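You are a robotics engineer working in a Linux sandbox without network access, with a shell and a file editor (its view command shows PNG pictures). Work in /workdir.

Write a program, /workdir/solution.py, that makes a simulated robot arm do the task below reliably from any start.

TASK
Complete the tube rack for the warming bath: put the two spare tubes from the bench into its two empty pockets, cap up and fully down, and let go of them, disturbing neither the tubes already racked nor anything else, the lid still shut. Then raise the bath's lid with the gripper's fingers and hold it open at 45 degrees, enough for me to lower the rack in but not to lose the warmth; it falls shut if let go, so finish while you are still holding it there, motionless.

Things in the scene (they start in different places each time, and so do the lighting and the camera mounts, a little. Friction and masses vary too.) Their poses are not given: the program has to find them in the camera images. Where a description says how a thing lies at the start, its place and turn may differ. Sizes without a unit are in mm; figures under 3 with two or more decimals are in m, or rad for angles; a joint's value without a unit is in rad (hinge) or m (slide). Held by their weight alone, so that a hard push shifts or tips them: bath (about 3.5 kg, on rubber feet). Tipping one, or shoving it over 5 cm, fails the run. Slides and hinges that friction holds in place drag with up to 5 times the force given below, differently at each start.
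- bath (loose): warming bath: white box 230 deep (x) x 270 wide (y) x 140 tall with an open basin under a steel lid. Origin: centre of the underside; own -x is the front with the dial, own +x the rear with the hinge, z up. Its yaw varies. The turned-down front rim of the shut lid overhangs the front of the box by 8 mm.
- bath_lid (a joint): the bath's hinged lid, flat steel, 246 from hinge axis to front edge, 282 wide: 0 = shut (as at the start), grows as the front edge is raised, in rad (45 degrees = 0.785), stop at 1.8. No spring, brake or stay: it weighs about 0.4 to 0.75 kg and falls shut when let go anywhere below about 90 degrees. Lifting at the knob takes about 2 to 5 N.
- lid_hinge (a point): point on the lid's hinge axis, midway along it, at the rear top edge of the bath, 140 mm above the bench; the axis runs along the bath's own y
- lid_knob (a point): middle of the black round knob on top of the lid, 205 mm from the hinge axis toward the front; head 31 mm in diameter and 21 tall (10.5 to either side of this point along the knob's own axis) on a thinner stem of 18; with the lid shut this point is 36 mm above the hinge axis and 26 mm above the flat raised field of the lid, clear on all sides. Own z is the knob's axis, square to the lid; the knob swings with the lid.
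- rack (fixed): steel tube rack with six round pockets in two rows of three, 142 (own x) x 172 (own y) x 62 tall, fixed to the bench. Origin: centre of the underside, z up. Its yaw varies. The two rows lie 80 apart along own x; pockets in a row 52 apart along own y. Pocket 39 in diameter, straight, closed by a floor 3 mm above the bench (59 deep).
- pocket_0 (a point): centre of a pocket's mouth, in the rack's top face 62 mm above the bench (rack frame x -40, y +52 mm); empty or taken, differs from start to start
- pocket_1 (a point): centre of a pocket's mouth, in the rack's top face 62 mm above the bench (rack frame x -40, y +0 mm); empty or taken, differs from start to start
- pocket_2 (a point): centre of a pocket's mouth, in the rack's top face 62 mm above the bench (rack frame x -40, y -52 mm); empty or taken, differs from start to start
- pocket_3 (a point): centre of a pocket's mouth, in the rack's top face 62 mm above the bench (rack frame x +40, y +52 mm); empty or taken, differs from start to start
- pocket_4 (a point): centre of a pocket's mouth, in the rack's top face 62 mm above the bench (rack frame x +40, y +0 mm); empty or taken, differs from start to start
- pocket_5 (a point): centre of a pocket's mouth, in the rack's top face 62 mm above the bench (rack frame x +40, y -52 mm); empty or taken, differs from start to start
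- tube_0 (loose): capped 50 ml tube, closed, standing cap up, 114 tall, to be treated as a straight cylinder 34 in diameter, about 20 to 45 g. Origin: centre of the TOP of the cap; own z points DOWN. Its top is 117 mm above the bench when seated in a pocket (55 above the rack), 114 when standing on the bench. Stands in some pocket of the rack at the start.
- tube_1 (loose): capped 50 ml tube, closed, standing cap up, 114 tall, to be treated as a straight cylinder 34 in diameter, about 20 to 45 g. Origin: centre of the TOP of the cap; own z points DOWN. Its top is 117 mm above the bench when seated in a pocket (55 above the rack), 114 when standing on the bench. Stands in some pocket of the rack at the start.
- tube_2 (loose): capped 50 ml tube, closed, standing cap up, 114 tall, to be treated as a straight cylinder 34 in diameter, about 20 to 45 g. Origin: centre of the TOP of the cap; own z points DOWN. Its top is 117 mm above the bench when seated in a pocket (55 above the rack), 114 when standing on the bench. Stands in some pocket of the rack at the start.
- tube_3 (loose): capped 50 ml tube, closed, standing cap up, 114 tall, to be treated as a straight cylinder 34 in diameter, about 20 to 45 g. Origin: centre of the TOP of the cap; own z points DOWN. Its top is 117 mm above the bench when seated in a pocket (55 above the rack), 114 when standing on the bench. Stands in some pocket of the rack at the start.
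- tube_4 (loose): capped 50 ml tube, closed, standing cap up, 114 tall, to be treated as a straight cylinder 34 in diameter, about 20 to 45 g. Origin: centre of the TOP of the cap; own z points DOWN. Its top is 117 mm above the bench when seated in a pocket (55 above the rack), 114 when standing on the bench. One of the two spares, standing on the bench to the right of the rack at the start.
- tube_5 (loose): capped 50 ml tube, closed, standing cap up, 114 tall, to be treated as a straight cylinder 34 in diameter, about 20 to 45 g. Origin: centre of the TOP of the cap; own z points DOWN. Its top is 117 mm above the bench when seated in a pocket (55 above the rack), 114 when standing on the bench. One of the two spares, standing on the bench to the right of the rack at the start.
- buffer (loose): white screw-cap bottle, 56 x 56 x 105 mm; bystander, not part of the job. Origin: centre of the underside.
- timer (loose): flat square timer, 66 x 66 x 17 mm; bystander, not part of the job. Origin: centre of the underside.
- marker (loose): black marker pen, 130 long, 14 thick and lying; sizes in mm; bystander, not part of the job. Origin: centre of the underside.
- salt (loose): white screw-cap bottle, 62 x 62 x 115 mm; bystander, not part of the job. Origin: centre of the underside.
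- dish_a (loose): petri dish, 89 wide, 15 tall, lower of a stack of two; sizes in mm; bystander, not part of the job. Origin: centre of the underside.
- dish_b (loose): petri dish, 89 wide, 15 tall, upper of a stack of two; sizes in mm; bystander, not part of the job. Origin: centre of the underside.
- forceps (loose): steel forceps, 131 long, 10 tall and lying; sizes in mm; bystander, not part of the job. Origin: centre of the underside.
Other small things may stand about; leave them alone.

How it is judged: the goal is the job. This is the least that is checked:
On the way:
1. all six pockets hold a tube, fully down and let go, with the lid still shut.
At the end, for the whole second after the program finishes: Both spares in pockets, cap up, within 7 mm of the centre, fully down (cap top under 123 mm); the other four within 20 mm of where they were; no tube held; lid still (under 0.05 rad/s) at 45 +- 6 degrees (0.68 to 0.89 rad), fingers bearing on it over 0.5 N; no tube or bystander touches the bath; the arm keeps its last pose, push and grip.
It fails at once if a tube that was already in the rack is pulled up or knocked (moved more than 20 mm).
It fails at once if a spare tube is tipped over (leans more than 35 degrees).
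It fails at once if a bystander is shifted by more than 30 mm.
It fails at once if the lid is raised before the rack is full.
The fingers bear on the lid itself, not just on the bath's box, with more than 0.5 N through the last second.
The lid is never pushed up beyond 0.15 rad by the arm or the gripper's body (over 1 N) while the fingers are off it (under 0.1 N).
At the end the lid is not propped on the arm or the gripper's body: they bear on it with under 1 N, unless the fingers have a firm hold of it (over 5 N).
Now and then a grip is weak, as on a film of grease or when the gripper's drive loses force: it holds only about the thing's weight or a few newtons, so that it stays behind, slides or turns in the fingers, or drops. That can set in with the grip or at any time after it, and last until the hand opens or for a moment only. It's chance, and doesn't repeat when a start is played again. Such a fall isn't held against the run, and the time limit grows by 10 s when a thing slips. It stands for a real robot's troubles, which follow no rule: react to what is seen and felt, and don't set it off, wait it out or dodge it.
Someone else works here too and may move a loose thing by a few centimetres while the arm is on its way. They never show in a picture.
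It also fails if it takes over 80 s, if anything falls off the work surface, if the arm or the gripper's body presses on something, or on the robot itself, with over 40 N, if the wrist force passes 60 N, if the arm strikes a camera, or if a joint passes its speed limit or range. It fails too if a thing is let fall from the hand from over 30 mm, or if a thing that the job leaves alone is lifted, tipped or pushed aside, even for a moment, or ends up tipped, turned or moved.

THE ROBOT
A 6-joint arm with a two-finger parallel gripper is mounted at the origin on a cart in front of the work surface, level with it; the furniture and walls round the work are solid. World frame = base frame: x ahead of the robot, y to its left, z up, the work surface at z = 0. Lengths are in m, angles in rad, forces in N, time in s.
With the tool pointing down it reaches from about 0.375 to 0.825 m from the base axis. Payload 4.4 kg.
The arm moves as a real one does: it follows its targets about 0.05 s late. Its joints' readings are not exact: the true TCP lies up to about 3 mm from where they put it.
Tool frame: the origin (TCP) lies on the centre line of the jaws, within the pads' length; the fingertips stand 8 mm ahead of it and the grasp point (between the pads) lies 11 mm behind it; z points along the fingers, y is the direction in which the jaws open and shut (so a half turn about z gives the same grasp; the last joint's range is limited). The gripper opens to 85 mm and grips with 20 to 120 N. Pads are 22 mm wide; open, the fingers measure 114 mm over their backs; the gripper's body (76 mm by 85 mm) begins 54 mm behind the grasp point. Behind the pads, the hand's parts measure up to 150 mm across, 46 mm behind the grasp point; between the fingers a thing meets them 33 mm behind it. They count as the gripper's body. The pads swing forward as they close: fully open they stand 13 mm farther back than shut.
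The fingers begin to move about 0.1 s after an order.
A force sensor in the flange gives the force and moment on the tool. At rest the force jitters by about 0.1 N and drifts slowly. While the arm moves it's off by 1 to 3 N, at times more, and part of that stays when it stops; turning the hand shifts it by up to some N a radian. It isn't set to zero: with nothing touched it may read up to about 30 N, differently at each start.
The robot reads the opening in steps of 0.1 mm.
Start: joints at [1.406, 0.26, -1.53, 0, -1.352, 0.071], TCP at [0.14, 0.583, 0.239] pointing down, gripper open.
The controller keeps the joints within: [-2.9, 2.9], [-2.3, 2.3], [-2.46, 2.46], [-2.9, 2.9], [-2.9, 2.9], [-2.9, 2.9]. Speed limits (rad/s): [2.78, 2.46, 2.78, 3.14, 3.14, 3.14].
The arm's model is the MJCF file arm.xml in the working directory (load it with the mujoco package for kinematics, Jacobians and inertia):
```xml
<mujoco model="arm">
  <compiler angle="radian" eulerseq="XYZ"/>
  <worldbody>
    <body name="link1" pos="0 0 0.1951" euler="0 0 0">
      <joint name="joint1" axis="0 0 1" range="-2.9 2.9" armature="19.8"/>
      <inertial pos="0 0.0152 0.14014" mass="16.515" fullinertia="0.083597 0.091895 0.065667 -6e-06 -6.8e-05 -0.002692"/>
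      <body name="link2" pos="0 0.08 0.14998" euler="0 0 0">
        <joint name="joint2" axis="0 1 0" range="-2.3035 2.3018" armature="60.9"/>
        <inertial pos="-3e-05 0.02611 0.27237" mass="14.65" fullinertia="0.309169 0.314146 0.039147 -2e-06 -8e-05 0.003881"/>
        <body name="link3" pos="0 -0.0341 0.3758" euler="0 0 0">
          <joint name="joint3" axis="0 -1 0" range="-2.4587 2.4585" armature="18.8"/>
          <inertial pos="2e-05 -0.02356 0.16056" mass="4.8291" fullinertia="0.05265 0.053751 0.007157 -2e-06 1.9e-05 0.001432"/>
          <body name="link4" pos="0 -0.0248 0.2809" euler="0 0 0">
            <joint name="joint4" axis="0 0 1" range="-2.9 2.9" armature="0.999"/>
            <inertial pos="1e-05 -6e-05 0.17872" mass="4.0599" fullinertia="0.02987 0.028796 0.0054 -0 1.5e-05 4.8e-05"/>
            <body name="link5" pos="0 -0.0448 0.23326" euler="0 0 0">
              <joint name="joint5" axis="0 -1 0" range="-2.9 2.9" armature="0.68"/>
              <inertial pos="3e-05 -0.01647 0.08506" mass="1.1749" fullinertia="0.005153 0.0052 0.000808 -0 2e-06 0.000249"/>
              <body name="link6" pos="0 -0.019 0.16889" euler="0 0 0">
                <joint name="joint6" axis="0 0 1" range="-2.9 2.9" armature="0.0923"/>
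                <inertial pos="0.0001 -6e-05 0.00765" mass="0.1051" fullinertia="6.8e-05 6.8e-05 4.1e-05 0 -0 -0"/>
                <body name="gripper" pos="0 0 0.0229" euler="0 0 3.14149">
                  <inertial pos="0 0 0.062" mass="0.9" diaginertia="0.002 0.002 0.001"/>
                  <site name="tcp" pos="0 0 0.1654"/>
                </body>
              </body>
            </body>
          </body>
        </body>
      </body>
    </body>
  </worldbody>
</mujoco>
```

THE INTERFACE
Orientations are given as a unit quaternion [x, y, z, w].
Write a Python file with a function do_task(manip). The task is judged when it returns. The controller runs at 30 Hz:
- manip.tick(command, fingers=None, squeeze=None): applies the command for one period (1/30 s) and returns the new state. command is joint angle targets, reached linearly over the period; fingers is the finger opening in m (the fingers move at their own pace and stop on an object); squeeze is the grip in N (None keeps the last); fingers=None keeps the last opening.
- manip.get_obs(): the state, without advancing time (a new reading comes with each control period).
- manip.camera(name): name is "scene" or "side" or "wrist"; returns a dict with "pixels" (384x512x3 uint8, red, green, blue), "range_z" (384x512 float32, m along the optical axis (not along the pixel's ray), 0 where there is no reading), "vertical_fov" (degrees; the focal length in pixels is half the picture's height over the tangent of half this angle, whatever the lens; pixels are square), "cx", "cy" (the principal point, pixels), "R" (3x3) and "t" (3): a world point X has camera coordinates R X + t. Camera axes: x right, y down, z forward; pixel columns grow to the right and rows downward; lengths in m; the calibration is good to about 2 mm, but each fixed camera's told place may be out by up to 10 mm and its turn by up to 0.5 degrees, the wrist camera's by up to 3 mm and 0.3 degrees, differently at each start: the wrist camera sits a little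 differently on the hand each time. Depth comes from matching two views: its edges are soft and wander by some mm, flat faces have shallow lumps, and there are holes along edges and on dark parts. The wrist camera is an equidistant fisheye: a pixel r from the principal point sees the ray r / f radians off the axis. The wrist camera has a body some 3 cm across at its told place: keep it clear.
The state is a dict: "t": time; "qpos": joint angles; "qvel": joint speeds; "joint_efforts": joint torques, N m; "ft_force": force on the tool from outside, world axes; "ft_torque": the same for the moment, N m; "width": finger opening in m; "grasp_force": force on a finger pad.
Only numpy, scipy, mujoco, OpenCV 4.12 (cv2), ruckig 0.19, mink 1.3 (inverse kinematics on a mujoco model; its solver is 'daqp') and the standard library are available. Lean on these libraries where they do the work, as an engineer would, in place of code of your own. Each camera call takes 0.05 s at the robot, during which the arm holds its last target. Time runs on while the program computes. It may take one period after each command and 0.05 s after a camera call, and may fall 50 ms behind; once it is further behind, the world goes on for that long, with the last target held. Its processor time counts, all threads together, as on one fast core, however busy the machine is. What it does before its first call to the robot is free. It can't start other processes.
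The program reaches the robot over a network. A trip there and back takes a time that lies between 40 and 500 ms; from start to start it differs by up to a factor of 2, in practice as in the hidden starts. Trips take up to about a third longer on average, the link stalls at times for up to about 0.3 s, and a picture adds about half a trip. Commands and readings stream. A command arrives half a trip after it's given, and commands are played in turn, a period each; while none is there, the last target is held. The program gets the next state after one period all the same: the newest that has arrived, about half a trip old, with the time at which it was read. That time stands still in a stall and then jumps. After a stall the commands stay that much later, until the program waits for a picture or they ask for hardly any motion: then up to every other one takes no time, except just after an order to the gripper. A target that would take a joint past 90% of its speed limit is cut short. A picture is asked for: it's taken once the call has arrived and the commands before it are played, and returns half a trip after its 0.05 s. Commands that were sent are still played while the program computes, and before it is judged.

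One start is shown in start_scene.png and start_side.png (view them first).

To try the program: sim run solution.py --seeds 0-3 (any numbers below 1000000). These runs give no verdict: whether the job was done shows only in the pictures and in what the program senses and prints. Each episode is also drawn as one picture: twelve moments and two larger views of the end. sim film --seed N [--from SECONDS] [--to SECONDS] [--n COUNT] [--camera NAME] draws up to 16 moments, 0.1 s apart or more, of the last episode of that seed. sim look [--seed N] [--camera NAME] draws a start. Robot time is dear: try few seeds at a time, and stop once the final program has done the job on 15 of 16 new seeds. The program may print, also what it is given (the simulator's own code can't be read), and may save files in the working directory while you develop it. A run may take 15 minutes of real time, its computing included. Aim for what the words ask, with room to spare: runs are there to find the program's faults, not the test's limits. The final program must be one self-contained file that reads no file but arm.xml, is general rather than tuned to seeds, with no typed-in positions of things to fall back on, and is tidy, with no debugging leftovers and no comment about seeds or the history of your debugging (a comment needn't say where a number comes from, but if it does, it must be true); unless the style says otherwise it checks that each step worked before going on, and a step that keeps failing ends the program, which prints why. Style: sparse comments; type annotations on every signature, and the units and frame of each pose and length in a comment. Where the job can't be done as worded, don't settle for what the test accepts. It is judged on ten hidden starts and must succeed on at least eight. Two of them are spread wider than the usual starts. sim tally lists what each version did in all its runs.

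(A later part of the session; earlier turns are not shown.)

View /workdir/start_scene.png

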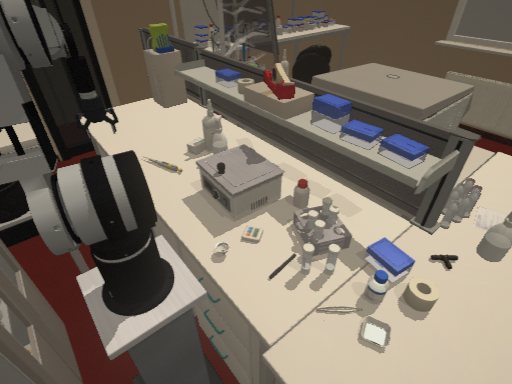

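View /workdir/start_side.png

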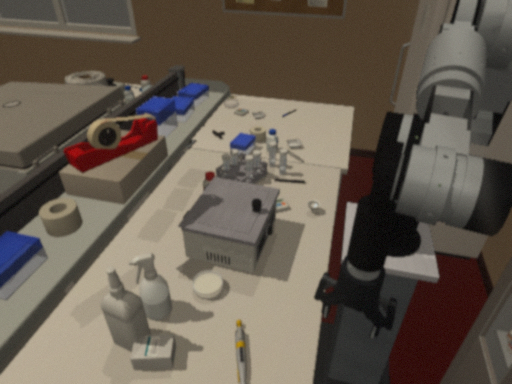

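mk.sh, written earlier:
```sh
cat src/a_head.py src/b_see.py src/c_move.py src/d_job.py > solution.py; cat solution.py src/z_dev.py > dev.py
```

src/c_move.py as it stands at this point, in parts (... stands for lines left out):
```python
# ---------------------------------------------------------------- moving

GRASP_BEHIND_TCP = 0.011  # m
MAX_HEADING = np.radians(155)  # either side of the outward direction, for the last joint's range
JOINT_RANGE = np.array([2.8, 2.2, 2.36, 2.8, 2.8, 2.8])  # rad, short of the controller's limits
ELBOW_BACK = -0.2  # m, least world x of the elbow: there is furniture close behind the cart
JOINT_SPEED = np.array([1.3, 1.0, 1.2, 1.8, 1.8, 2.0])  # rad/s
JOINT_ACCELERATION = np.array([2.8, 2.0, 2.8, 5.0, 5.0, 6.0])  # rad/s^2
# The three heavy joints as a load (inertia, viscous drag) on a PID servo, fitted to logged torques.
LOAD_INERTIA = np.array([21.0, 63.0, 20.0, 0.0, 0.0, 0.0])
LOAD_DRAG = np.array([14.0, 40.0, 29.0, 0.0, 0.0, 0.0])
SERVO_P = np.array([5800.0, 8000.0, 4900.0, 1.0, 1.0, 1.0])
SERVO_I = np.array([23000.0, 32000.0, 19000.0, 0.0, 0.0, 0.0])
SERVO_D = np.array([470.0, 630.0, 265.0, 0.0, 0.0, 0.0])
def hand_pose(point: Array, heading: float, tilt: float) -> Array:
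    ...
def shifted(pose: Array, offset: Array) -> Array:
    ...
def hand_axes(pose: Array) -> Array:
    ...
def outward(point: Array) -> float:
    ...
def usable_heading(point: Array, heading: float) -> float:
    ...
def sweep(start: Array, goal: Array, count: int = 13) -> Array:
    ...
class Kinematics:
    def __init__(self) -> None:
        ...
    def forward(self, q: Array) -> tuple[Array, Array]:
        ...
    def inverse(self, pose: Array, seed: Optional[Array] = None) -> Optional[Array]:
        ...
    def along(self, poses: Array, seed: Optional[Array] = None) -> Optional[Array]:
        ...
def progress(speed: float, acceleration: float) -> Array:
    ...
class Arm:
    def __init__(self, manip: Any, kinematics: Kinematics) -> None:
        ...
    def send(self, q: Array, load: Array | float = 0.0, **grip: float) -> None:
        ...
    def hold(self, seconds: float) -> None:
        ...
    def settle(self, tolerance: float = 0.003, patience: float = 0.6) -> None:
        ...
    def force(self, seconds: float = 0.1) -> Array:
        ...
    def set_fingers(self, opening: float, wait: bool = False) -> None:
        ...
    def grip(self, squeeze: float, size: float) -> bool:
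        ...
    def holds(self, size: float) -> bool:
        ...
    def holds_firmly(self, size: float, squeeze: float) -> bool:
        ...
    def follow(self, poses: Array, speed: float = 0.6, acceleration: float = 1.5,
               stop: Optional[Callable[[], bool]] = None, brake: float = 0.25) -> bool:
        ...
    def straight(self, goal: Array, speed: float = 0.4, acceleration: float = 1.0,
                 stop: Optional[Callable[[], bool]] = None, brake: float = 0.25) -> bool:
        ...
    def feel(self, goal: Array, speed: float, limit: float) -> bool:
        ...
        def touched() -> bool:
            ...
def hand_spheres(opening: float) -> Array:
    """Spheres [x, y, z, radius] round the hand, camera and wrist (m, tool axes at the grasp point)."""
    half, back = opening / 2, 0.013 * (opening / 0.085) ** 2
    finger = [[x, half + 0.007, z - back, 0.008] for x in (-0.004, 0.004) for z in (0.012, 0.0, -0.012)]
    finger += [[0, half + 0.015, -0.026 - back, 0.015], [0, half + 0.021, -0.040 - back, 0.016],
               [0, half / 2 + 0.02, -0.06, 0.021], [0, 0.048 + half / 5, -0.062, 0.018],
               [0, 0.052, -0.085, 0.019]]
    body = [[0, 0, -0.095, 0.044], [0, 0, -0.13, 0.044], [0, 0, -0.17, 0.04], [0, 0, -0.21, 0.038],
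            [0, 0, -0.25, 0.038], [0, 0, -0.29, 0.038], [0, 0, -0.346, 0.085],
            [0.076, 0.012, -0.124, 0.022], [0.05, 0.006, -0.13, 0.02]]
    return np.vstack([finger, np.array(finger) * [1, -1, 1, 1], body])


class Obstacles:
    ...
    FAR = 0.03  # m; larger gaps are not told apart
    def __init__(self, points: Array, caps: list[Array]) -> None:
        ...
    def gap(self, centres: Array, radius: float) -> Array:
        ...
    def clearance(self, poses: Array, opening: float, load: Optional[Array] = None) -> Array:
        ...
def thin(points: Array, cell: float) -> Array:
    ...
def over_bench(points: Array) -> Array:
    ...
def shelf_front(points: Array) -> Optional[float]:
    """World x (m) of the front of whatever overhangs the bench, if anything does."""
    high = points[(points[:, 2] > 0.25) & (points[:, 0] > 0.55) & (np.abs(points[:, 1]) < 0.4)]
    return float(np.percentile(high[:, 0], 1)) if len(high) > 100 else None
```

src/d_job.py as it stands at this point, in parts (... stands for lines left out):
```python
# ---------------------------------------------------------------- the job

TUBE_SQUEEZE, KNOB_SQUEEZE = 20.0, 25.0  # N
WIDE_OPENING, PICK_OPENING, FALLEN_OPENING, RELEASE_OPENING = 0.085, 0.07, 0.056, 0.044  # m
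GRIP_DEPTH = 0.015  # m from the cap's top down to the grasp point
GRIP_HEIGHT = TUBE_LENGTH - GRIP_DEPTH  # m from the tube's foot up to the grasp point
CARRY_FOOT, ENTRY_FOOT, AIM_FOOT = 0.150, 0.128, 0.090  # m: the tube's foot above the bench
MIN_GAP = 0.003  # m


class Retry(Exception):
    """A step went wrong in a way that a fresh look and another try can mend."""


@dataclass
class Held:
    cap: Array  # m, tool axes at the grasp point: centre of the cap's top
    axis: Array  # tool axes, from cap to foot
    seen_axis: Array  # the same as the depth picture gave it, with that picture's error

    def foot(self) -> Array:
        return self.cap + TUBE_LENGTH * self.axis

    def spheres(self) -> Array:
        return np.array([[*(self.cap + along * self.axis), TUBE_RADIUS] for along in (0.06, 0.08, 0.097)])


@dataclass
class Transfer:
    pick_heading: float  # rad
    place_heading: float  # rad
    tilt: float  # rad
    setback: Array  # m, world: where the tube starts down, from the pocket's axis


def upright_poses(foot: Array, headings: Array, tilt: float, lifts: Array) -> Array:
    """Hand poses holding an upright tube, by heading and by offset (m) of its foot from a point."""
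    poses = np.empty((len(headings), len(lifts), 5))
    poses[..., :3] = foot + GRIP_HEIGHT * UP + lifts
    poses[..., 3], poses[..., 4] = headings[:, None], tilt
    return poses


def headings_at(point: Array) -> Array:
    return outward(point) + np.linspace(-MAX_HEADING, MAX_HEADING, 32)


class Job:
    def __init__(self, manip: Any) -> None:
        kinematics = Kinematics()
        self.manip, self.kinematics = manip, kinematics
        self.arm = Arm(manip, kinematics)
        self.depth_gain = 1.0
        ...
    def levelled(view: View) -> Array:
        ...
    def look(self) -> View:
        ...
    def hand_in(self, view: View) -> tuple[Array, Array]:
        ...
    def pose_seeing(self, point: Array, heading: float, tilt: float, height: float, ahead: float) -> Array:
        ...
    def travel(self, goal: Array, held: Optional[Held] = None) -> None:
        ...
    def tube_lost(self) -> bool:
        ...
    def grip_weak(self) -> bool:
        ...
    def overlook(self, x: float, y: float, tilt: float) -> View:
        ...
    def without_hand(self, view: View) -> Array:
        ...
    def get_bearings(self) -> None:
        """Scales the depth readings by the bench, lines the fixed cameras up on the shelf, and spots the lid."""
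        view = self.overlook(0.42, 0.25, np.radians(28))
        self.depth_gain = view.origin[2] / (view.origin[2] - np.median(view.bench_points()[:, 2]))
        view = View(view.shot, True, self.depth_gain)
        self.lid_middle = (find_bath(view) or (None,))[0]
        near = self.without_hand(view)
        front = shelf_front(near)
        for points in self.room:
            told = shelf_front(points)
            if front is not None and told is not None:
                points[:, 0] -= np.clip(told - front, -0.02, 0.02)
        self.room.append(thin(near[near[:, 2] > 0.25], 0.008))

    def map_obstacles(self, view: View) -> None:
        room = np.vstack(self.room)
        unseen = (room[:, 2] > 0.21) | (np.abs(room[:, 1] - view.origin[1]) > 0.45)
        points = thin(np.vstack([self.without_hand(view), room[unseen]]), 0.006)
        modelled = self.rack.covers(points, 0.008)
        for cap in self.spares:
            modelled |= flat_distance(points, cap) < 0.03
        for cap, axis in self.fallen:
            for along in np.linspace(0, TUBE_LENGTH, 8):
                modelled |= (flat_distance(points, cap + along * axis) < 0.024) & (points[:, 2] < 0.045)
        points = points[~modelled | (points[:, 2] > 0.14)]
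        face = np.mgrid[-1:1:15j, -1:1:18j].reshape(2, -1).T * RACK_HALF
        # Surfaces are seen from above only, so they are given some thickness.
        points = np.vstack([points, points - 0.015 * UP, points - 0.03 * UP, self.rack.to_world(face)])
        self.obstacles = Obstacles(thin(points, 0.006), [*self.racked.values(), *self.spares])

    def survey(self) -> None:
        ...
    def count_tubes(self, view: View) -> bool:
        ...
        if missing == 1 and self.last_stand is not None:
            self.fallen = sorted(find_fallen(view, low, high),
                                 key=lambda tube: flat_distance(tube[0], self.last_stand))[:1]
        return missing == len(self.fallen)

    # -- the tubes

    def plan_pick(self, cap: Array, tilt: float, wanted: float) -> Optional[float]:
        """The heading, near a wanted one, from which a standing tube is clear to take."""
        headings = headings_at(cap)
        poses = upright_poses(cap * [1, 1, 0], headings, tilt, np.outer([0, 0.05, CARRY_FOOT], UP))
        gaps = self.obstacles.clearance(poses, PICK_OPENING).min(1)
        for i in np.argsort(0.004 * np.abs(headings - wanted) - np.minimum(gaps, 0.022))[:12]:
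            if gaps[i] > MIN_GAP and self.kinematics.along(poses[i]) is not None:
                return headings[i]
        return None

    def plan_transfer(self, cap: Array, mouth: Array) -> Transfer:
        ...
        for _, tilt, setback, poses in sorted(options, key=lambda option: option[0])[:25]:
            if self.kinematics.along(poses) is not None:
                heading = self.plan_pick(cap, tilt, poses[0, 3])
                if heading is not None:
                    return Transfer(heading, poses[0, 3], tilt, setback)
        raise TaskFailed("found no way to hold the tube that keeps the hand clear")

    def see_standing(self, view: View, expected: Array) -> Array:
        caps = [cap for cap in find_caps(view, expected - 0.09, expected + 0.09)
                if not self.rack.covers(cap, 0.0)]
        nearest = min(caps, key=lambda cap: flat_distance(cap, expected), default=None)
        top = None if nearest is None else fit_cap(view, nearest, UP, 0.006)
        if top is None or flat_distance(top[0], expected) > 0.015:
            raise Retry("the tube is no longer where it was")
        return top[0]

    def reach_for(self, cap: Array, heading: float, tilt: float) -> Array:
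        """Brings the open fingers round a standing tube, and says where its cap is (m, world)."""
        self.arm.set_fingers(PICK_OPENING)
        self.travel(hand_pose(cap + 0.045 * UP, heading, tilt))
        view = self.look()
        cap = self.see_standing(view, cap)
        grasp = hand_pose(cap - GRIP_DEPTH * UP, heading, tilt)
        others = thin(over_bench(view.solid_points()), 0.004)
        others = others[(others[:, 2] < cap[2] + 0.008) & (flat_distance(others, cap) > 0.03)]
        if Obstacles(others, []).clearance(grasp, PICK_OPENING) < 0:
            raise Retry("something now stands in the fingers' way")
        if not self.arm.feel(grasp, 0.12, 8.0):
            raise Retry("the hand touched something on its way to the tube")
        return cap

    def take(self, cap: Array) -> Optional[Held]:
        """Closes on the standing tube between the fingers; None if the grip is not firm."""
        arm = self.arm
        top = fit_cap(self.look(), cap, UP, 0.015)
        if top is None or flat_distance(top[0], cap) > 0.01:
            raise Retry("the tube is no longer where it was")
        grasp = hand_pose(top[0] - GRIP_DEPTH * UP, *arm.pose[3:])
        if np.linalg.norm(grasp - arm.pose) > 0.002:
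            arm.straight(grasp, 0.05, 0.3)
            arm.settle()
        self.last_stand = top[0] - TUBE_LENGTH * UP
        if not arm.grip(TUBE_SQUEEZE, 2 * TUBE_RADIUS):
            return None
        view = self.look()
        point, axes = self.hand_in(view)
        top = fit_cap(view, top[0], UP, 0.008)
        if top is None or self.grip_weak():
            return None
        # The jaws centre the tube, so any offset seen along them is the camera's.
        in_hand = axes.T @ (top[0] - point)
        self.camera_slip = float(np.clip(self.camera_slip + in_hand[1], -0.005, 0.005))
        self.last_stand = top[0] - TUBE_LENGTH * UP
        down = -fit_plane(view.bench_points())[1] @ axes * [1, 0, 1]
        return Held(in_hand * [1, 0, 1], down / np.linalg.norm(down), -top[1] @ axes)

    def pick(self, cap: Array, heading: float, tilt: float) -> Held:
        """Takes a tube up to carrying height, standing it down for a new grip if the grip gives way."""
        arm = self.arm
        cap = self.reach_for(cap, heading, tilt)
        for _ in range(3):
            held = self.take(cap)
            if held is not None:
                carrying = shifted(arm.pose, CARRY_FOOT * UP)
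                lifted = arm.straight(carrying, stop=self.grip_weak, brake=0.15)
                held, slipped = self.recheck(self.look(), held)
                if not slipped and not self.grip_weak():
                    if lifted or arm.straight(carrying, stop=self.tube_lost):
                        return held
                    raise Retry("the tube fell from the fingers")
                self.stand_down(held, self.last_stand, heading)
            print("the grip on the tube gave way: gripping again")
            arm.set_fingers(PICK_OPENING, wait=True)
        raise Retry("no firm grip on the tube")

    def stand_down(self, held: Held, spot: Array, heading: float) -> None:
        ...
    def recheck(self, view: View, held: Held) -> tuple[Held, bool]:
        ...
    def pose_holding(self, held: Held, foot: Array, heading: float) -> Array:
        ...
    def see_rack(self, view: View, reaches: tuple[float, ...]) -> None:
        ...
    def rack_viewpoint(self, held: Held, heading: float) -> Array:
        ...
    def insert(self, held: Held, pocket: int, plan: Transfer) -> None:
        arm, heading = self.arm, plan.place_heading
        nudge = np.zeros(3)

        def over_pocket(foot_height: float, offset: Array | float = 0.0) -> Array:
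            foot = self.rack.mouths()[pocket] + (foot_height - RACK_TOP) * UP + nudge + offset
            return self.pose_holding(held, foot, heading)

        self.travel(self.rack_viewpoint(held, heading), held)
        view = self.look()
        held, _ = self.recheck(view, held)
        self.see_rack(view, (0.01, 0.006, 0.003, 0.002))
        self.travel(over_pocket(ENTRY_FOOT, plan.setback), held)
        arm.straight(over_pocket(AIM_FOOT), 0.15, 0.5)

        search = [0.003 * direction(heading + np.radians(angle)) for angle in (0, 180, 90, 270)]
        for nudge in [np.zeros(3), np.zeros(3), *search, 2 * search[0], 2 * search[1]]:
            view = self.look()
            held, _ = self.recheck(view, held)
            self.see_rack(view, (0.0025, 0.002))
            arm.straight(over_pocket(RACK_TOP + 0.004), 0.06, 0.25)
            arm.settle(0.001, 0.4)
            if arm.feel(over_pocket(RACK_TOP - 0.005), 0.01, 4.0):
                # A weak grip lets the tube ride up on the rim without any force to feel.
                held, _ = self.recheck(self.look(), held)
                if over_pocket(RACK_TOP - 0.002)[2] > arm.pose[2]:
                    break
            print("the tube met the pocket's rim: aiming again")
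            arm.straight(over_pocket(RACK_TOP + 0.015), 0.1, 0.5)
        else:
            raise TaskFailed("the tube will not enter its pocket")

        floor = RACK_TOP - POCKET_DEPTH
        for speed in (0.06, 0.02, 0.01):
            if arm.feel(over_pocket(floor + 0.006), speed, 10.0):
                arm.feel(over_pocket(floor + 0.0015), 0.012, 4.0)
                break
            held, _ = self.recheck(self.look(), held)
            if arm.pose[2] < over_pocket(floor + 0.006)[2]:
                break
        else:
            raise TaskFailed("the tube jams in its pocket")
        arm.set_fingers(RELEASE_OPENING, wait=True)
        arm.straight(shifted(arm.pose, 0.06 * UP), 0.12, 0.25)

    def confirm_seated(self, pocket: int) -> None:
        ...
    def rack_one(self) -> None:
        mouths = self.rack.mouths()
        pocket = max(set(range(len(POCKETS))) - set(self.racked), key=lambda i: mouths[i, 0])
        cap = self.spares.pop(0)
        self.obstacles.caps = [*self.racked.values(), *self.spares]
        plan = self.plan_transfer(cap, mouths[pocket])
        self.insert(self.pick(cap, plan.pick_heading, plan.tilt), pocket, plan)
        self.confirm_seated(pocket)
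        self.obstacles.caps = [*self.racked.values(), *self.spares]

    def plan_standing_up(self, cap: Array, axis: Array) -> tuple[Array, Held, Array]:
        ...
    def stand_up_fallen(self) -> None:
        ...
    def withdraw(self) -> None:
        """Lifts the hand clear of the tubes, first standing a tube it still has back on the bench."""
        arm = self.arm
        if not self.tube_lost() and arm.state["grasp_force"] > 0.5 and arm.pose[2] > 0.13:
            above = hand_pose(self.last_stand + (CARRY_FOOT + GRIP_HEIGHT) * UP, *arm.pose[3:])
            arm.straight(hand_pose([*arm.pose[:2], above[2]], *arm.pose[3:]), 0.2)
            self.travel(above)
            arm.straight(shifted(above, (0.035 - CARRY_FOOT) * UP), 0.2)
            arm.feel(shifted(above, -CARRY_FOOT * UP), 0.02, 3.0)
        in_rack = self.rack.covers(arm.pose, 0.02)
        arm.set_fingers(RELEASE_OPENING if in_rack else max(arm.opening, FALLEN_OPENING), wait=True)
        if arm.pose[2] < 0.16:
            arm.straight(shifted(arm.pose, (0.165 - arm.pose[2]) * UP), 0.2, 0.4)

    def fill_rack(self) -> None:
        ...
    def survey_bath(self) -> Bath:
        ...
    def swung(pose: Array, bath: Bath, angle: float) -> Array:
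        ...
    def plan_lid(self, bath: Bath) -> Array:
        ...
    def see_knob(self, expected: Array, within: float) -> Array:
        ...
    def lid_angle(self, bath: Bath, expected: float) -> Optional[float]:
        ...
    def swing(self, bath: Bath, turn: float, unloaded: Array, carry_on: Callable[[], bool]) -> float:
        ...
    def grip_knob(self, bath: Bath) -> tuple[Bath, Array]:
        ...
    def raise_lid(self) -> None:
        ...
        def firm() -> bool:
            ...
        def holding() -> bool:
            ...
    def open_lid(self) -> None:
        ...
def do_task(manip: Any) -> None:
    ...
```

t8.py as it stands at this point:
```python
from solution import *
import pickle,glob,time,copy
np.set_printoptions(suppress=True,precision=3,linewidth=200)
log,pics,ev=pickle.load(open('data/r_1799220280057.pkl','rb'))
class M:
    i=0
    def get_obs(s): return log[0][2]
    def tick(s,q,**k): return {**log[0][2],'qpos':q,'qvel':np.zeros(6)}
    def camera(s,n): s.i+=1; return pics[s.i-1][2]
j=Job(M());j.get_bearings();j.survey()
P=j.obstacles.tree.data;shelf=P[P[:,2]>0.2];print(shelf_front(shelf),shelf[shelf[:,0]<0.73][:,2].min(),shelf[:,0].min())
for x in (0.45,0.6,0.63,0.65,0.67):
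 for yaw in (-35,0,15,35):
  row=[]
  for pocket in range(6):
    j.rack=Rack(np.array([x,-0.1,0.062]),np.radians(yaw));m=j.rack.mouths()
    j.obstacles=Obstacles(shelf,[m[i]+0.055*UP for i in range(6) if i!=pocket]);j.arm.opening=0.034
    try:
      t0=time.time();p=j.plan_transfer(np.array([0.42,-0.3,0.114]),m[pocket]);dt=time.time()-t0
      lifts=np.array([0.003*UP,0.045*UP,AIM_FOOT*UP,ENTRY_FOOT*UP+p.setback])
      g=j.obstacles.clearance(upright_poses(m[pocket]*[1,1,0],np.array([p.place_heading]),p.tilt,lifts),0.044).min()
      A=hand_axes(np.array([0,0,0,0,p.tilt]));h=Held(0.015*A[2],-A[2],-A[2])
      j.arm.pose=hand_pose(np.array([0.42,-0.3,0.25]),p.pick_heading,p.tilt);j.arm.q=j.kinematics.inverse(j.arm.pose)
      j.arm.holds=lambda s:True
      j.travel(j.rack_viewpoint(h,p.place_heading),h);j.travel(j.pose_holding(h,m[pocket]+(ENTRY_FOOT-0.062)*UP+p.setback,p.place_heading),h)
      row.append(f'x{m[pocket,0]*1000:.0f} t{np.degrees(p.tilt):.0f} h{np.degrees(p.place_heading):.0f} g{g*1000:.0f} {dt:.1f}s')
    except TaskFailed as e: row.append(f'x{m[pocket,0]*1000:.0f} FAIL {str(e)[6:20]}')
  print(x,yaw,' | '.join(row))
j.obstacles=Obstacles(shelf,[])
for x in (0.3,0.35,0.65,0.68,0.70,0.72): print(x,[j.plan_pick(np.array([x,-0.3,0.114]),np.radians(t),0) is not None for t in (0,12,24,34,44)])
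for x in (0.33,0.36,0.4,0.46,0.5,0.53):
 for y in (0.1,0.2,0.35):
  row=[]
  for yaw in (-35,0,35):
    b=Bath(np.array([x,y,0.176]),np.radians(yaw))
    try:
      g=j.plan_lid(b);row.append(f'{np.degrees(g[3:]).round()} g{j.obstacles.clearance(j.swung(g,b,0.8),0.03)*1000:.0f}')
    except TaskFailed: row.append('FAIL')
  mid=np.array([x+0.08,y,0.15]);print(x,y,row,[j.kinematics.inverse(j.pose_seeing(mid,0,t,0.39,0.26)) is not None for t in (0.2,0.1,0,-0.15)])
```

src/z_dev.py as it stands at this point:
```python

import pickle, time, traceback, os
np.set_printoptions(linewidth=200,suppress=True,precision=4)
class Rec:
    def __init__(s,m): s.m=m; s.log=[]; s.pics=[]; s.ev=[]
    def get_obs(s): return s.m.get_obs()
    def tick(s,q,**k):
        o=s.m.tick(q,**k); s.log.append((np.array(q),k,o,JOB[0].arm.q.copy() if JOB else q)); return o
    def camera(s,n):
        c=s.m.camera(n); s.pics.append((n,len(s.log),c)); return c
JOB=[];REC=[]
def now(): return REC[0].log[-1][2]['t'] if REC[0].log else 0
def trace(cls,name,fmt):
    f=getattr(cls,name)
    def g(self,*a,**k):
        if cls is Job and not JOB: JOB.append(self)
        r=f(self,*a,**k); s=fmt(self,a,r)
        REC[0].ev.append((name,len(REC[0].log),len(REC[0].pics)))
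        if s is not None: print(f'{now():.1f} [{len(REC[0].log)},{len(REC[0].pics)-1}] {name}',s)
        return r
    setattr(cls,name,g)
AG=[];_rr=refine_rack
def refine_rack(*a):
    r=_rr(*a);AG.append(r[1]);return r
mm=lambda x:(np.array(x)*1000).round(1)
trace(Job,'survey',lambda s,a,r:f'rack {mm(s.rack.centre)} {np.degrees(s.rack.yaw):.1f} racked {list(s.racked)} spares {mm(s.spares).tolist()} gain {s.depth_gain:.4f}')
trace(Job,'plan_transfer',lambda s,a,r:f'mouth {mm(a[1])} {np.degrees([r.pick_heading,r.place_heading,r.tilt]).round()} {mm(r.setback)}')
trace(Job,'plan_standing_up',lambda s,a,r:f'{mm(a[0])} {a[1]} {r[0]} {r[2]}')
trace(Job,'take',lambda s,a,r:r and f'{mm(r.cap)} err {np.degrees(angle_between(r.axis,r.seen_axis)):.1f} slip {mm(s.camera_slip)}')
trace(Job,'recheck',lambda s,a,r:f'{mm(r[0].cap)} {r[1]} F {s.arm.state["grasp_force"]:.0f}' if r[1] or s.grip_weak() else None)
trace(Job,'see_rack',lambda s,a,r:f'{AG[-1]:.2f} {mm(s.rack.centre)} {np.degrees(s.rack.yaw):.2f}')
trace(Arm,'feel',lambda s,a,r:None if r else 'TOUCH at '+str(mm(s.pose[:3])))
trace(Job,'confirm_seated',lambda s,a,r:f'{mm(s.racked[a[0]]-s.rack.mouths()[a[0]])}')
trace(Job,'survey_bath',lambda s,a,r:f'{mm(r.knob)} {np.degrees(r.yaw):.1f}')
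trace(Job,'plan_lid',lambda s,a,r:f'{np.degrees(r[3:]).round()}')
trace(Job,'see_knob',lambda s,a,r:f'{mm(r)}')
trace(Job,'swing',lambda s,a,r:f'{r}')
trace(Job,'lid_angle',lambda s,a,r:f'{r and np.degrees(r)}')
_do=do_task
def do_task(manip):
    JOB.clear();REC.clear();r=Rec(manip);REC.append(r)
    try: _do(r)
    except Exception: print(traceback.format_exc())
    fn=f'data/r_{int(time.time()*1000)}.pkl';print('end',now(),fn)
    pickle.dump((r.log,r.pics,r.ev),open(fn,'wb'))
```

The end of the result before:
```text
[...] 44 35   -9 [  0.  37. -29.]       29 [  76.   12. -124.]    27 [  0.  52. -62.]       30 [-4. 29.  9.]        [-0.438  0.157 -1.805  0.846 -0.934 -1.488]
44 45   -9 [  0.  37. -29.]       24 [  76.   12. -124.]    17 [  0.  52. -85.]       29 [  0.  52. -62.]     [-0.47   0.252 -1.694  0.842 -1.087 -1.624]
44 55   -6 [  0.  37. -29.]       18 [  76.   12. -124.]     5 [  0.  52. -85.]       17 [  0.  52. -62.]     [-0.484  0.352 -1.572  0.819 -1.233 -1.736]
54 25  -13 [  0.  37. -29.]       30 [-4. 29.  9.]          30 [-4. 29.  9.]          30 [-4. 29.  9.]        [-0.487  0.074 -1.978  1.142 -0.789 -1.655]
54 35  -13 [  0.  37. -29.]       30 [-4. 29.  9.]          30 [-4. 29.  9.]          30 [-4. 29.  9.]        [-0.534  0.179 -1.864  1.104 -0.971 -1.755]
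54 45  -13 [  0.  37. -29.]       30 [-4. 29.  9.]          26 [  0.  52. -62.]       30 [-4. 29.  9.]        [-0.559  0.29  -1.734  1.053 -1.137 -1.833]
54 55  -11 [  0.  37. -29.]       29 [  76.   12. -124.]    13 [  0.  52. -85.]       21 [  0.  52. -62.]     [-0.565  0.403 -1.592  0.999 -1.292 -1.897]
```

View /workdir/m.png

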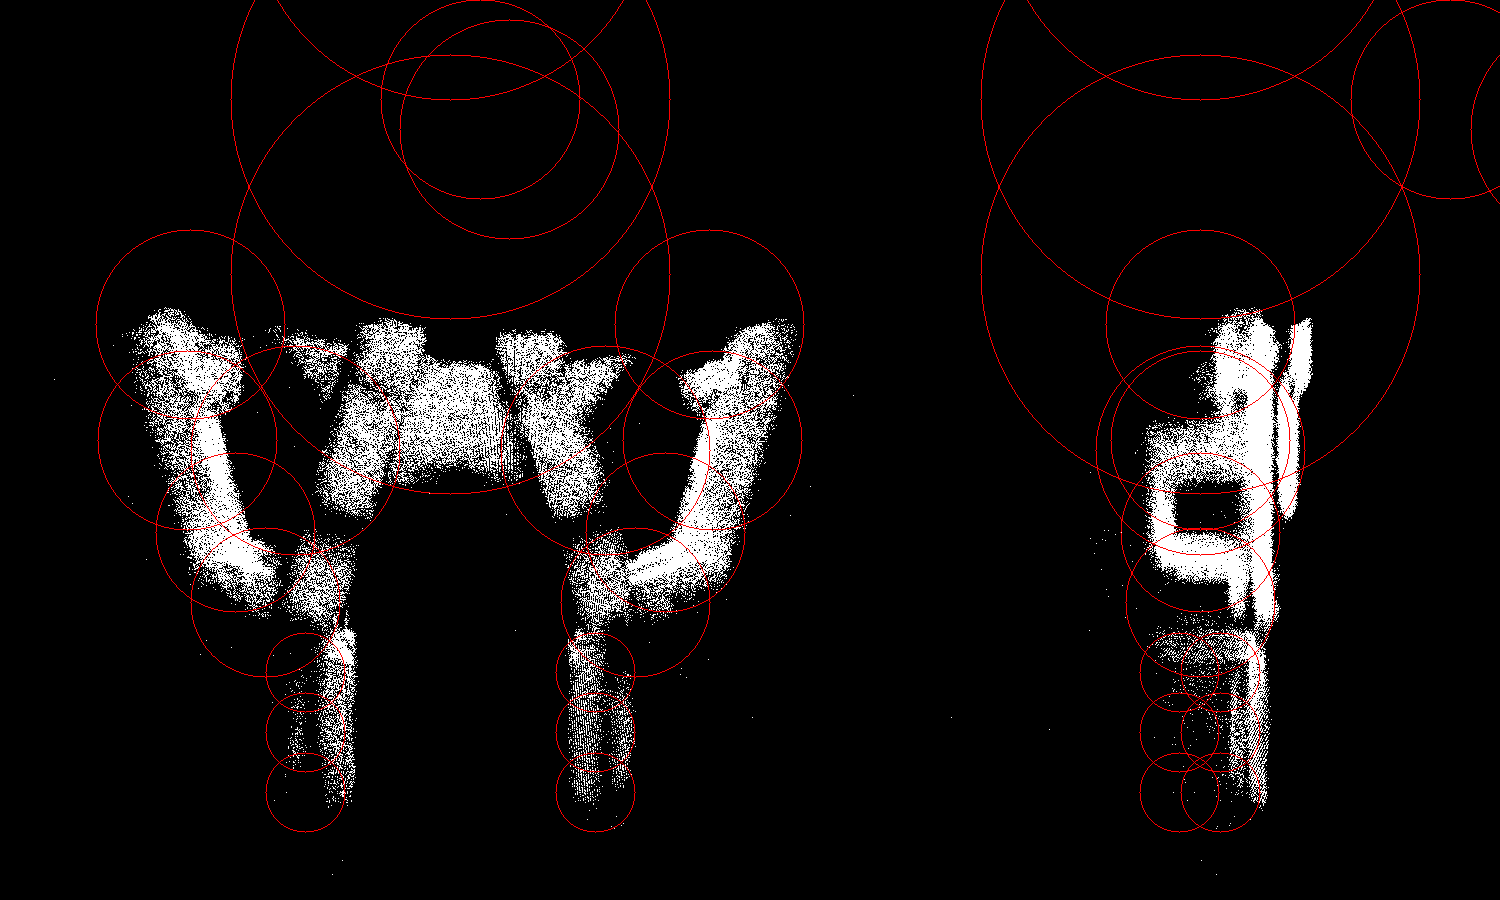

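```bash
cd /workdir; python - <<'E'
def between(a,b,new):
    global s
    i=s.index(a);j=s.index(b,i);s=s[:i]+new+s[j:]
s=open('src/c_move.py').read()
between('    finger += [[0, half + 0.015','    body = ','''    finger += [[x, half + y, z - back, 0.008] for x in (-0.0065, 0.0065)
               for y, z in ((0.005, -0.026), (0.016, -0.031), (0.027, -0.036))]
    finger += [[0, half + 0.025, -0.043 - back, 0.015], [0, half / 2 + 0.015, -0.062, 0.021],
               [0, 0.047 + half / 4, -0.063, 0.015], [0, 0.055, -0.082, 0.015]]
''')
open('src/c_move.py','w').write(s)
s=open('src/d_job.py').read()
between('GRIP_DEPTH = ','CARRY_FOOT, ','DEEP_GRIP, SHALLOW_GRIP = 0.015, 0.004  # m from the cap\'s top down to the grasp point\n')
between('@dataclass\nclass Transfer','def headings_at','''@dataclass
class Transfer:
    pick_heading: float  # rad
    place_heading: float  # rad
    tilt: float  # rad
    depth: float  # m from the cap's top down to the grasp point
    setback: Array  # m, world: where the tube starts down, from the pocket's axis

    def grasp(self, cap: Array) -> Array:
        return hand_pose(cap - self.depth * UP, self.pick_heading, self.tilt)


def upright_poses(place: Array, headings: Array, tilt: float, depth: float, lifts: Array) -> Array:
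    """Hand poses holding an upright tube, by heading and by offset (m) of its foot from the bench at a place."""
    poses = np.empty((len(headings), len(lifts), 5))
    poses[..., :3] = np.r_[place[:2], TUBE_LENGTH - depth] + lifts
    poses[..., 3], poses[..., 4] = headings[:, None], tilt
    return poses


''')
between('    def plan_pick(','    def see_standing','''    def plan_pick(self, cap: Array, tilt: float, depth: float, wanted: float) -> Optional[float]:
        """The heading, near a wanted one, from which a standing tube is clear to take."""
        headings = headings_at(cap)
        poses = upright_poses(cap, headings, tilt, depth, np.outer([0, 0.05, 0.1, CARRY_FOOT], UP))
        gaps = np.minimum(self.obstacles.clearance(poses[:, :2], PICK_OPENING).min(1),
                          self.obstacles.clearance(poses[:, 2:], 2 * TUBE_RADIUS).min(1))
        for i in np.argsort(0.004 * np.abs(headings - wanted) - np.minimum(gaps, 0.022)):
            if gaps[i] > MIN_GAP and self.kinematics.along(poses[i]) is not None:
                return headings[i]
        return None

    def plan_transfer(self, cap: Array, mouth: Array) -> Transfer:
        """Chooses how to hold the tube so that the hand fits between the racked tubes and the shelf."""
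        headings = headings_at(mouth)
        holds = [(0, DEEP_GRIP), (12, DEEP_GRIP), (24, DEEP_GRIP), (34, DEEP_GRIP),
                 (34, SHALLOW_GRIP), (44, SHALLOW_GRIP), (52, SHALLOW_GRIP)]
        best, best_cost = None, np.inf
        for degrees, depth in holds:
            tilt = np.radians(degrees)
            hold_cost = 0.005 * tilt + 0.2 * (DEEP_GRIP - depth)
            if best_cost < hold_cost - 0.015:
                break
            pickable = self.plan_pick(cap, tilt, depth, outward(cap)) is not None
            for back in (0.0, 0.025) if pickable else ():
                setback = -back * direction(self.rack.yaw)
                lifts = np.vstack([np.outer([0.003, 0.035, 0.065, AIM_FOOT], UP), ENTRY_FOOT * UP + setback])
                poses = upright_poses(mouth, headings, tilt, depth, lifts)
                gaps = self.obstacles.clearance(poses, RELEASE_OPENING).min(1)
                costs = hold_cost + 0.12 * back + 0.001 * np.abs(headings - outward(mouth)) - np.minimum(gaps, 0.016)
                for i in np.argsort(costs):
                    if costs[i] < best_cost and gaps[i] > MIN_GAP and self.kinematics.along(poses[i]) is not None:
                        best, best_cost = Transfer(0.0, headings[i], tilt, depth, setback), costs[i]
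        if best is None:
            raise TaskFailed("found no way to hold the tube that keeps the hand clear")
        best.pick_heading = self.plan_pick(cap, best.tilt, best.depth, best.place_heading)
        return best

''')
s=s.replace('def reach_for(self, cap: Array, heading: float, tilt: float)','def reach_for(self, cap: Array, plan: Transfer)').replace('self.travel(hand_pose(cap + 0.045 * UP, heading, tilt))','self.travel(plan.grasp(cap + 0.055 * UP))').replace('grasp = hand_pose(cap - GRIP_DEPTH * UP, heading, tilt)','grasp = plan.grasp(cap)')
s=s.replace('def take(self, cap: Array)','def take(self, cap: Array, plan: Transfer)').replace('hand_pose(top[0] - GRIP_DEPTH * UP, *arm.pose[3:])','plan.grasp(top[0])')
s=s.replace('def pick(self, cap: Array, heading: float, tilt: float)','def pick(self, cap: Array, plan: Transfer)').replace('self.reach_for(cap, heading, tilt)','self.reach_for(cap, plan)').replace('self.take(cap)','self.take(cap, plan)').replace('self.stand_down(held, self.last_stand, heading)','self.stand_down(held, self.last_stand, plan.pick_heading)').replace('self.pick(cap, plan.pick_heading, plan.tilt)','self.pick(cap, plan)')
s=s.replace('(CARRY_FOOT + GRIP_HEIGHT)','(CARRY_FOOT + TUBE_LENGTH - DEEP_GRIP)')
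s=s.replace('''                points[:, 0] -= np.clip(told - front, -0.02, 0.02)
''','''                points[:, 0] -= np.clip(told - front, -0.02, 0.02)
                fringe = (points[:, 2] > OVERHEAD) & (points[:, 0] > front - 0.02)
                points[fringe, 0] = np.maximum(points[fringe, 0], front)
''').replace('near[:, 2] > 0.25','near[:, 2] > OVERHEAD').replace('room[:, 2] > 0.21','room[:, 2] > OVERHEAD')
s=s.replace('''        points = np.vstack([points, points - 0.015 * UP, points - 0.03 * UP, self.rack.to_world(face)])''','''        standing = points[points[:, 2] < OVERHEAD]
        points = np.vstack([points, points - 0.018 * UP, standing - 0.036 * UP, self.rack.to_world(face)])''')
open('src/d_job.py','w').write(s)
s=open('src/c_move.py').read()
s=s.replace('points[:, 2] > 0.25','points[:, 2] > OVERHEAD').replace('ELBOW_BACK =','OVERHEAD = 0.25  # m; what is higher than this overhangs the bench rather than stands on it\nELBOW_BACK =',1)
open('src/c_move.py','w').write(s)
s=open('t8.py').read()
s=s.replace('m[pocket]*[1,1,0],np.array([p.place_heading]),p.tilt,lifts','m[pocket],np.array([p.place_heading]),p.tilt,p.depth,lifts').replace('Held(0.015*','Held(p.depth*').replace('np.radians(t),0)','np.radians(t),0.015 if t<40 else 0.004,0)').replace("h{np.degrees(p.place_heading):.0f}","d{p.depth*1000:.0f} h{np.degrees(p.place_heading):.0f}").split('for x in (0.33')[0].replace('(0.45,0.6,','(0.6,')
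open('t8.py','w').write(s)
E
sed -i 's/{mm(r.setback)}/{mm(r.depth)} {mm(r.setback)}/' src/z_dev.py; sh mk.sh; python t8.py
```

```text
0.7110558748245239 0.20044587552547455 0.6213853758573532
0.6 -35 x597 t0 d15 h32 g20 0.0s | x567 t0 d15 h27 g17 0.0s | x537 t0 d15 h32 g20 0.0s | x663 t34 d4 h48 g16 0.2s | x633 t0 d15 h-126 g19 0.0s | x603 t0 d15 h40 g21 0.0s
0.6 0 x560 t0 d15 h-60 g16 0.0s | x560 t0 d15 h-65 g19 0.0s | x560 t0 d15 h-60 g16 0.0s | x640 t12 d15 h-59 g14 0.1s | x640 t0 d15 h-54 g13 0.1s | x640 t12 d15 h62 g15 0.0s
0.6 15 x548 t0 d15 h-51 g19 0.0s | x561 t0 d15 h-46 g17 0.0s | x575 t0 d15 h-51 g19 0.0s | x625 t0 d15 h-49 g18 0.0s | x639 t12 d15 h-63 g17 0.0s | x652 t12 d15 h-47 g12 0.1s
0.6 35 x537 t0 d15 h-34 g20 0.0s | x567 t0 d15 h-27 g17 0.0s | x597 t0 d15 h-30 g19 0.0s | x603 t0 d15 h-28 g18 0.0s | x633 t0 d15 h-52 g19 0.0s | x663 t24 d15 h-45 g15 0.1s
0.63 -35 x627 t0 d15 h72 g17 0.0s | x597 t0 d15 h28 g17 0.0s | x567 t0 d15 h33 g20 0.0s | x693 t52 d4 h48 g10 0.2s | x663 t34 d4 h44 g16 0.1s | x633 t0 d15 h-120 g16 0.0s
0.63 0 x590 t0 d15 h-60 g16 0.0s | x590 t0 d15 h-65 g19 0.0s | x590 t0 d15 h-59 g16 0.0s | x670 t34 d15 h-49 g7 0.2s | x670 t34 d4 h-53 g4 0.2s | x670 t34 d15 h52 g6 0.2s
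0.63 15 x578 t0 d15 h-51 g19 0.0s | x591 t0 d15 h-46 g16 0.0s | x605 t0 d15 h-50 g19 0.0s | x655 t24 d15 h-48 g13 0.1s | x669 t34 d4 h-53 g12 0.2s | x682 t34 d4 h-37 g6 0.2s
0.63 35 x567 t0 d15 h-33 g20 0.0s | x597 t0 d15 h-27 g17 0.0s | x627 t0 d15 h-50 g20 0.0s | x633 t0 d15 h-48 g17 0.0s | x663 t34 d15 h-52 g14 0.1s | x693 t34 d4 h-25 g6 0.2s
0.65 -35 x647 t0 d15 h-148 g20 0.0s | x617 t0 d15 h58 g20 0.0s | x587 t0 d15 h33 g20 0.0s | x713 t44 d4 h19 g4 0.2s | x683 t34 d4 h25 g9 0.2s | x653 t34 d15 h51 g17 0.1s
0.65 0 x610 t0 d15 h-59 g16 0.0s | x610 t0 d15 h-64 g18 0.0s | x610 t0 d15 h-69 g21 0.0s | x690 t44 d4 h-49 g5 0.3s | x690 FAIL no way to hold | x690 t52 d4 h53 g7 0.2s
0.65 15 x598 t0 d15 h-51 g19 0.0s | x611 t0 d15 h-45 g16 0.0s | x625 t0 d15 h-49 g18 0.0s | x675 t34 d15 h-38 g8 0.3s | x689 t34 d4 h-32 g4 0.3s | x702 t44 d4 h-36 g3 0.3s
0.65 35 x587 t0 d15 h-33 g20 0.0s | x617 t0 d15 h-36 g18 0.0s | x647 t12 d15 h-49 g19 0.0s | x653 t24 d15 h-48 g16 0.1s | x683 t34 d4 h-31 g11 0.2s | x713 t44 d4 h-25 g5 0.2s
0.67 -35 x667 t34 d4 h42 g15 0.2s | x637 t0 d15 h-132 g20 0.0s | x607 t0 d15 h44 g20 0.0s | x733 FAIL no way to hold | x703 t52 d4 h45 g7 0.2s | x673 t34 d4 h31 g15 0.1s
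0.67 0 x630 t0 d15 h-69 g16 0.0s | x630 t0 d15 h-64 g18 0.0s | x630 t0 d15 h-59 g15 0.0s | x710 FAIL no way to hold | x710 FAIL no way to hold | x710 FAIL no way to hold
0.67 15 x618 t0 d15 h-51 g19 0.0s | x631 t0 d15 h-55 g21 0.0s | x645 t12 d15 h-59 g14 0.1s | x695 t34 d15 h-28 g4 0.2s | x709 FAIL no way to hold | x722 FAIL no way to hold
0.67 35 x607 t0 d15 h-33 g20 0.0s | x637 t0 d15 h-56 g15 0.0s | x667 t24 d15 h-39 g12 0.1s | x673 t44 d4 h-38 g15 0.2s | x703 t44 d4 h-21 g5 0.2s | x733 FAIL no way to hold
0.3 [True, True, True, True, True]
0.35 [True, True, True, True, True]
0.65 [True, True, True, True, True]
0.68 [False, False, False, True, True]
0.7 [False, False, False, False, False]
0.72 [False, False, False, False, False]
```

```bash
cd /workdir; python - <<'E'
def between(a,b,new):
    global s
    i=s.index(a);j=s.index(b,i);s=s[:i]+new+s[j:]
s=open('src/d_job.py').read()
between('@dataclass\nclass Transfer','def headings_at','''@dataclass
class Transfer:
    tilt: float  # rad
    depth: float  # m from the cap's top down to the grasp point
    place_heading: float  # rad
    setback: Array  # m, world: where the tube starts down, from the pocket's axis
    shortfall: float  # m that the tube is left to slide down its pocket by itself
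    pick_heading: float = 0.0  # rad
    lift: Optional[Array] = None  # m, world: the move off the bench

    def grasp(self, cap: Array) -> Array:
        return hand_pose(cap - self.depth * UP, self.pick_heading, self.tilt)


def upright_poses(place: Array, headings: Array, tilt: float, depth: float, lifts: Array) -> Array:
    """Hand poses holding an upright tube, by heading and by offset (m) of its foot from the bench at a place."""
    poses = np.empty((len(headings), len(lifts), 5))
    poses[..., :3] = np.r_[place[:2], TUBE_LENGTH - depth] + lifts
    poses[..., 3], poses[..., 4] = headings[:, None], tilt
    return poses


''')
between('    def plan_pick(','    def see_standing','''    def plan_pick(self, cap: Array, tilt: float, depth: float, wanted: float) -> Optional[tuple[float, Array]]:
        """A heading near a wanted one, and a lift (m, world), with which a standing tube is clear to take."""
        headings, options = headings_at(cap), []
        down = -hand_axes(hand_pose(cap, 0.0, tilt))[2]
        tube = Held(-depth * down, down, down).spheres()
        for back in (0.0, 0.06):
            lift = np.array([-back, 0.0, CARRY_FOOT])
            offsets = np.vstack([np.outer([0.055, 0.0], UP), np.outer([0.2, 0.45, 0.7, 1.0], lift)])
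            poses = upright_poses(cap, headings, tilt, depth, offsets)
            gaps = np.minimum(self.obstacles.clearance(poses[:, :2], PICK_OPENING).min(1),
                              self.obstacles.clearance(poses[:, 2:], 2 * TUBE_RADIUS, tube).min(1))
            costs = 0.004 * np.abs(headings - wanted) + 0.1 * back - np.minimum(gaps, 0.022)
            options += [(costs[i], lift, poses[i]) for i in np.flatnonzero(gaps > MIN_GAP)]
        for _, lift, poses in sorted(options, key=lambda option: option[0]):
            if self.kinematics.along(poses) is not None:
                return poses[0, 3], lift
        return None

    def plan_transfer(self, cap: Array, mouth: Array) -> Transfer:
        """Chooses how to hold the tube so that the hand fits between the racked tubes and the shelf."""
        headings = headings_at(mouth)
        holds = [(0, DEEP_GRIP, 0.0), (12, DEEP_GRIP, 0.0), (24, DEEP_GRIP, 0.0), (34, DEEP_GRIP, 0.0),
                 (34, SHALLOW_GRIP, 0.0), (44, SHALLOW_GRIP, 0.0), (52, SHALLOW_GRIP, 0.0),
                 (44, SHALLOW_GRIP, 0.018), (52, SHALLOW_GRIP, 0.018)]
        best, best_cost = None, np.inf
        for degrees, depth, shortfall in holds:
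            tilt = np.radians(degrees)
            hold_cost = 0.005 * tilt + 0.2 * (DEEP_GRIP - depth) + 0.3 * shortfall
            if best_cost < hold_cost - 0.015:
                break
            if self.plan_pick(cap, tilt, depth, outward(cap)) is None:
                continue
            for back in (0.0, 0.025):
                setback = -back * direction(self.rack.yaw)
                heights = [0.003 + shortfall, 0.04, 0.065, AIM_FOOT]
                poses = upright_poses(mouth, headings, tilt, depth,
                                      np.vstack([np.outer(heights, UP), ENTRY_FOOT * UP + setback]))
                gaps = self.obstacles.clearance(poses, RELEASE_OPENING).min(1)
                costs = hold_cost + 0.08 * back + 0.001 * np.abs(headings - outward(mouth)) - np.minimum(gaps, 0.016)
                for i in np.argsort(costs):
                    if costs[i] < best_cost and gaps[i] > MIN_GAP and self.kinematics.along(poses[i]) is not None:
                        best, best_cost = Transfer(tilt, depth, headings[i], setback, shortfall), costs[i]
        if best is None:
            raise TaskFailed("found no way to hold the tube that keeps the hand clear")
        best.pick_heading, best.lift = self.plan_pick(cap, best.tilt, best.depth, best.place_heading)
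        return best

''')
s=s.replace('carrying = shifted(arm.pose, CARRY_FOOT * UP)','carrying = shifted(arm.pose, plan.lift)')
s=s.replace('floor = RACK_TOP - POCKET_DEPTH\n','floor = RACK_TOP - POCKET_DEPTH + plan.shortfall\n')
s=s.replace('arm.straight(shifted(arm.pose, 0.06 * UP), 0.12, 0.25)','arm.straight(over_pocket(0.065), 0.12, 0.25)')
open('src/d_job.py','w').write(s)
s=open('t8.py').read()
s=s.replace('[0.003*UP,0.045*UP,','[(0.003+p.shortfall)*UP,0.045*UP,').replace("d{p.depth*1000:.0f} ","d{p.depth*1000:.0f} s{p.shortfall*1000:.0f} ").replace('for pocket in range(6)','for pocket in range(3,6)')
open('t8.py','w').write(s)
E
sed -i 's/{mm(r.depth)}/{mm([r.depth,r.shortfall])} {mm(r.lift)}/' src/z_dev.py; sh mk.sh; python t8.py
```

```text
0.7110558748245239 0.20044587552547455 0.6213853758573532
0.6 -35 x663 t34 d4 s0 h48 g16 0.2s | x633 t0 d15 s0 h-126 g19 0.0s | x603 t0 d15 s0 h40 g21 0.0s
0.6 0 x640 t12 d15 s0 h-59 g14 0.1s | x640 t0 d15 s0 h-54 g13 0.1s | x640 t12 d15 s0 h62 g15 0.1s
0.6 15 x625 t0 d15 s0 h-49 g18 0.0s | x639 t12 d15 s0 h-63 g17 0.1s | x652 t12 d15 s0 h-47 g12 0.1s
0.6 35 x603 t0 d15 s0 h-28 g18 0.0s | x633 t0 d15 s0 h-52 g19 0.0s | x663 t24 d15 s0 h-45 g15 0.1s
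0.63 -35 x693 t44 d4 s18 h18 g16 0.4s | x663 t34 d4 s0 h44 g16 0.2s | x633 t0 d15 s0 h-120 g16 0.0s
0.63 0 x670 t34 d15 s0 h-49 g7 0.4s | x670 t52 d4 s18 h-63 g15 0.4s | x670 t34 d15 s0 h52 g8 0.4s
0.63 15 x655 t24 d15 s0 h-48 g13 0.2s | x669 t34 d4 s0 h-53 g12 0.3s | x682 t44 d4 s18 h-47 g17 0.4s
0.63 35 x633 t0 d15 s0 h-48 g17 0.0s | x663 t34 d15 s0 h-52 g14 0.2s | x693 t44 d4 s18 h-25 g19 0.5s
0.65 -35 x713 t52 d4 s18 h19 g15 0.5s | x683 t52 d4 s18 h35 g16 0.4s | x653 t34 d15 s0 h51 g17 0.1s
0.65 0 x690 t52 d4 s18 h51 g14 0.4s | x690 t52 d4 s18 h-53 g11 0.5s | x690 t52 d4 s18 h-47 g13 0.4s
0.65 15 x675 t34 d15 s0 h-38 g8 0.3s | x689 t44 d4 s18 h-42 g13 0.4s | x702 t52 d4 s18 h-36 g14 0.5s
0.65 35 x653 t24 d15 s0 h-48 g16 0.1s | x683 t34 d4 s0 h-31 g11 0.3s | x713 FAIL no clear path 
0.67 -35 x733 t52 d4 s18 h9 g7 0.4s | x703 t52 d4 s18 h35 g16 0.4s | x673 t34 d4 s0 h31 g15 0.2s
0.67 0 x710 t52 d4 s18 h41 g10 0.4s | x710 FAIL no clear path  | x710 t52 d4 s18 h-37 g10 0.4s
0.67 15 x695 t34 d15 s0 h-38 g7 0.4s | x709 t44 d4 s18 h-32 g9 0.4s | x722 FAIL no clear path 
0.67 35 x673 t34 d15 s0 h-48 g15 0.2s | x703 t44 d4 s18 h-31 g15 0.4s | x733 t52 d4 s18 h6 g7 0.4s
0.3 [True, True, True, True, True]
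0.35 [True, True, True, True, True]
0.65 [True, True, True, True, True]
0.68 [False, False, True, True, True]
0.7 [False, False, False, True, True]
0.72 [False, False, False, False, True]
```

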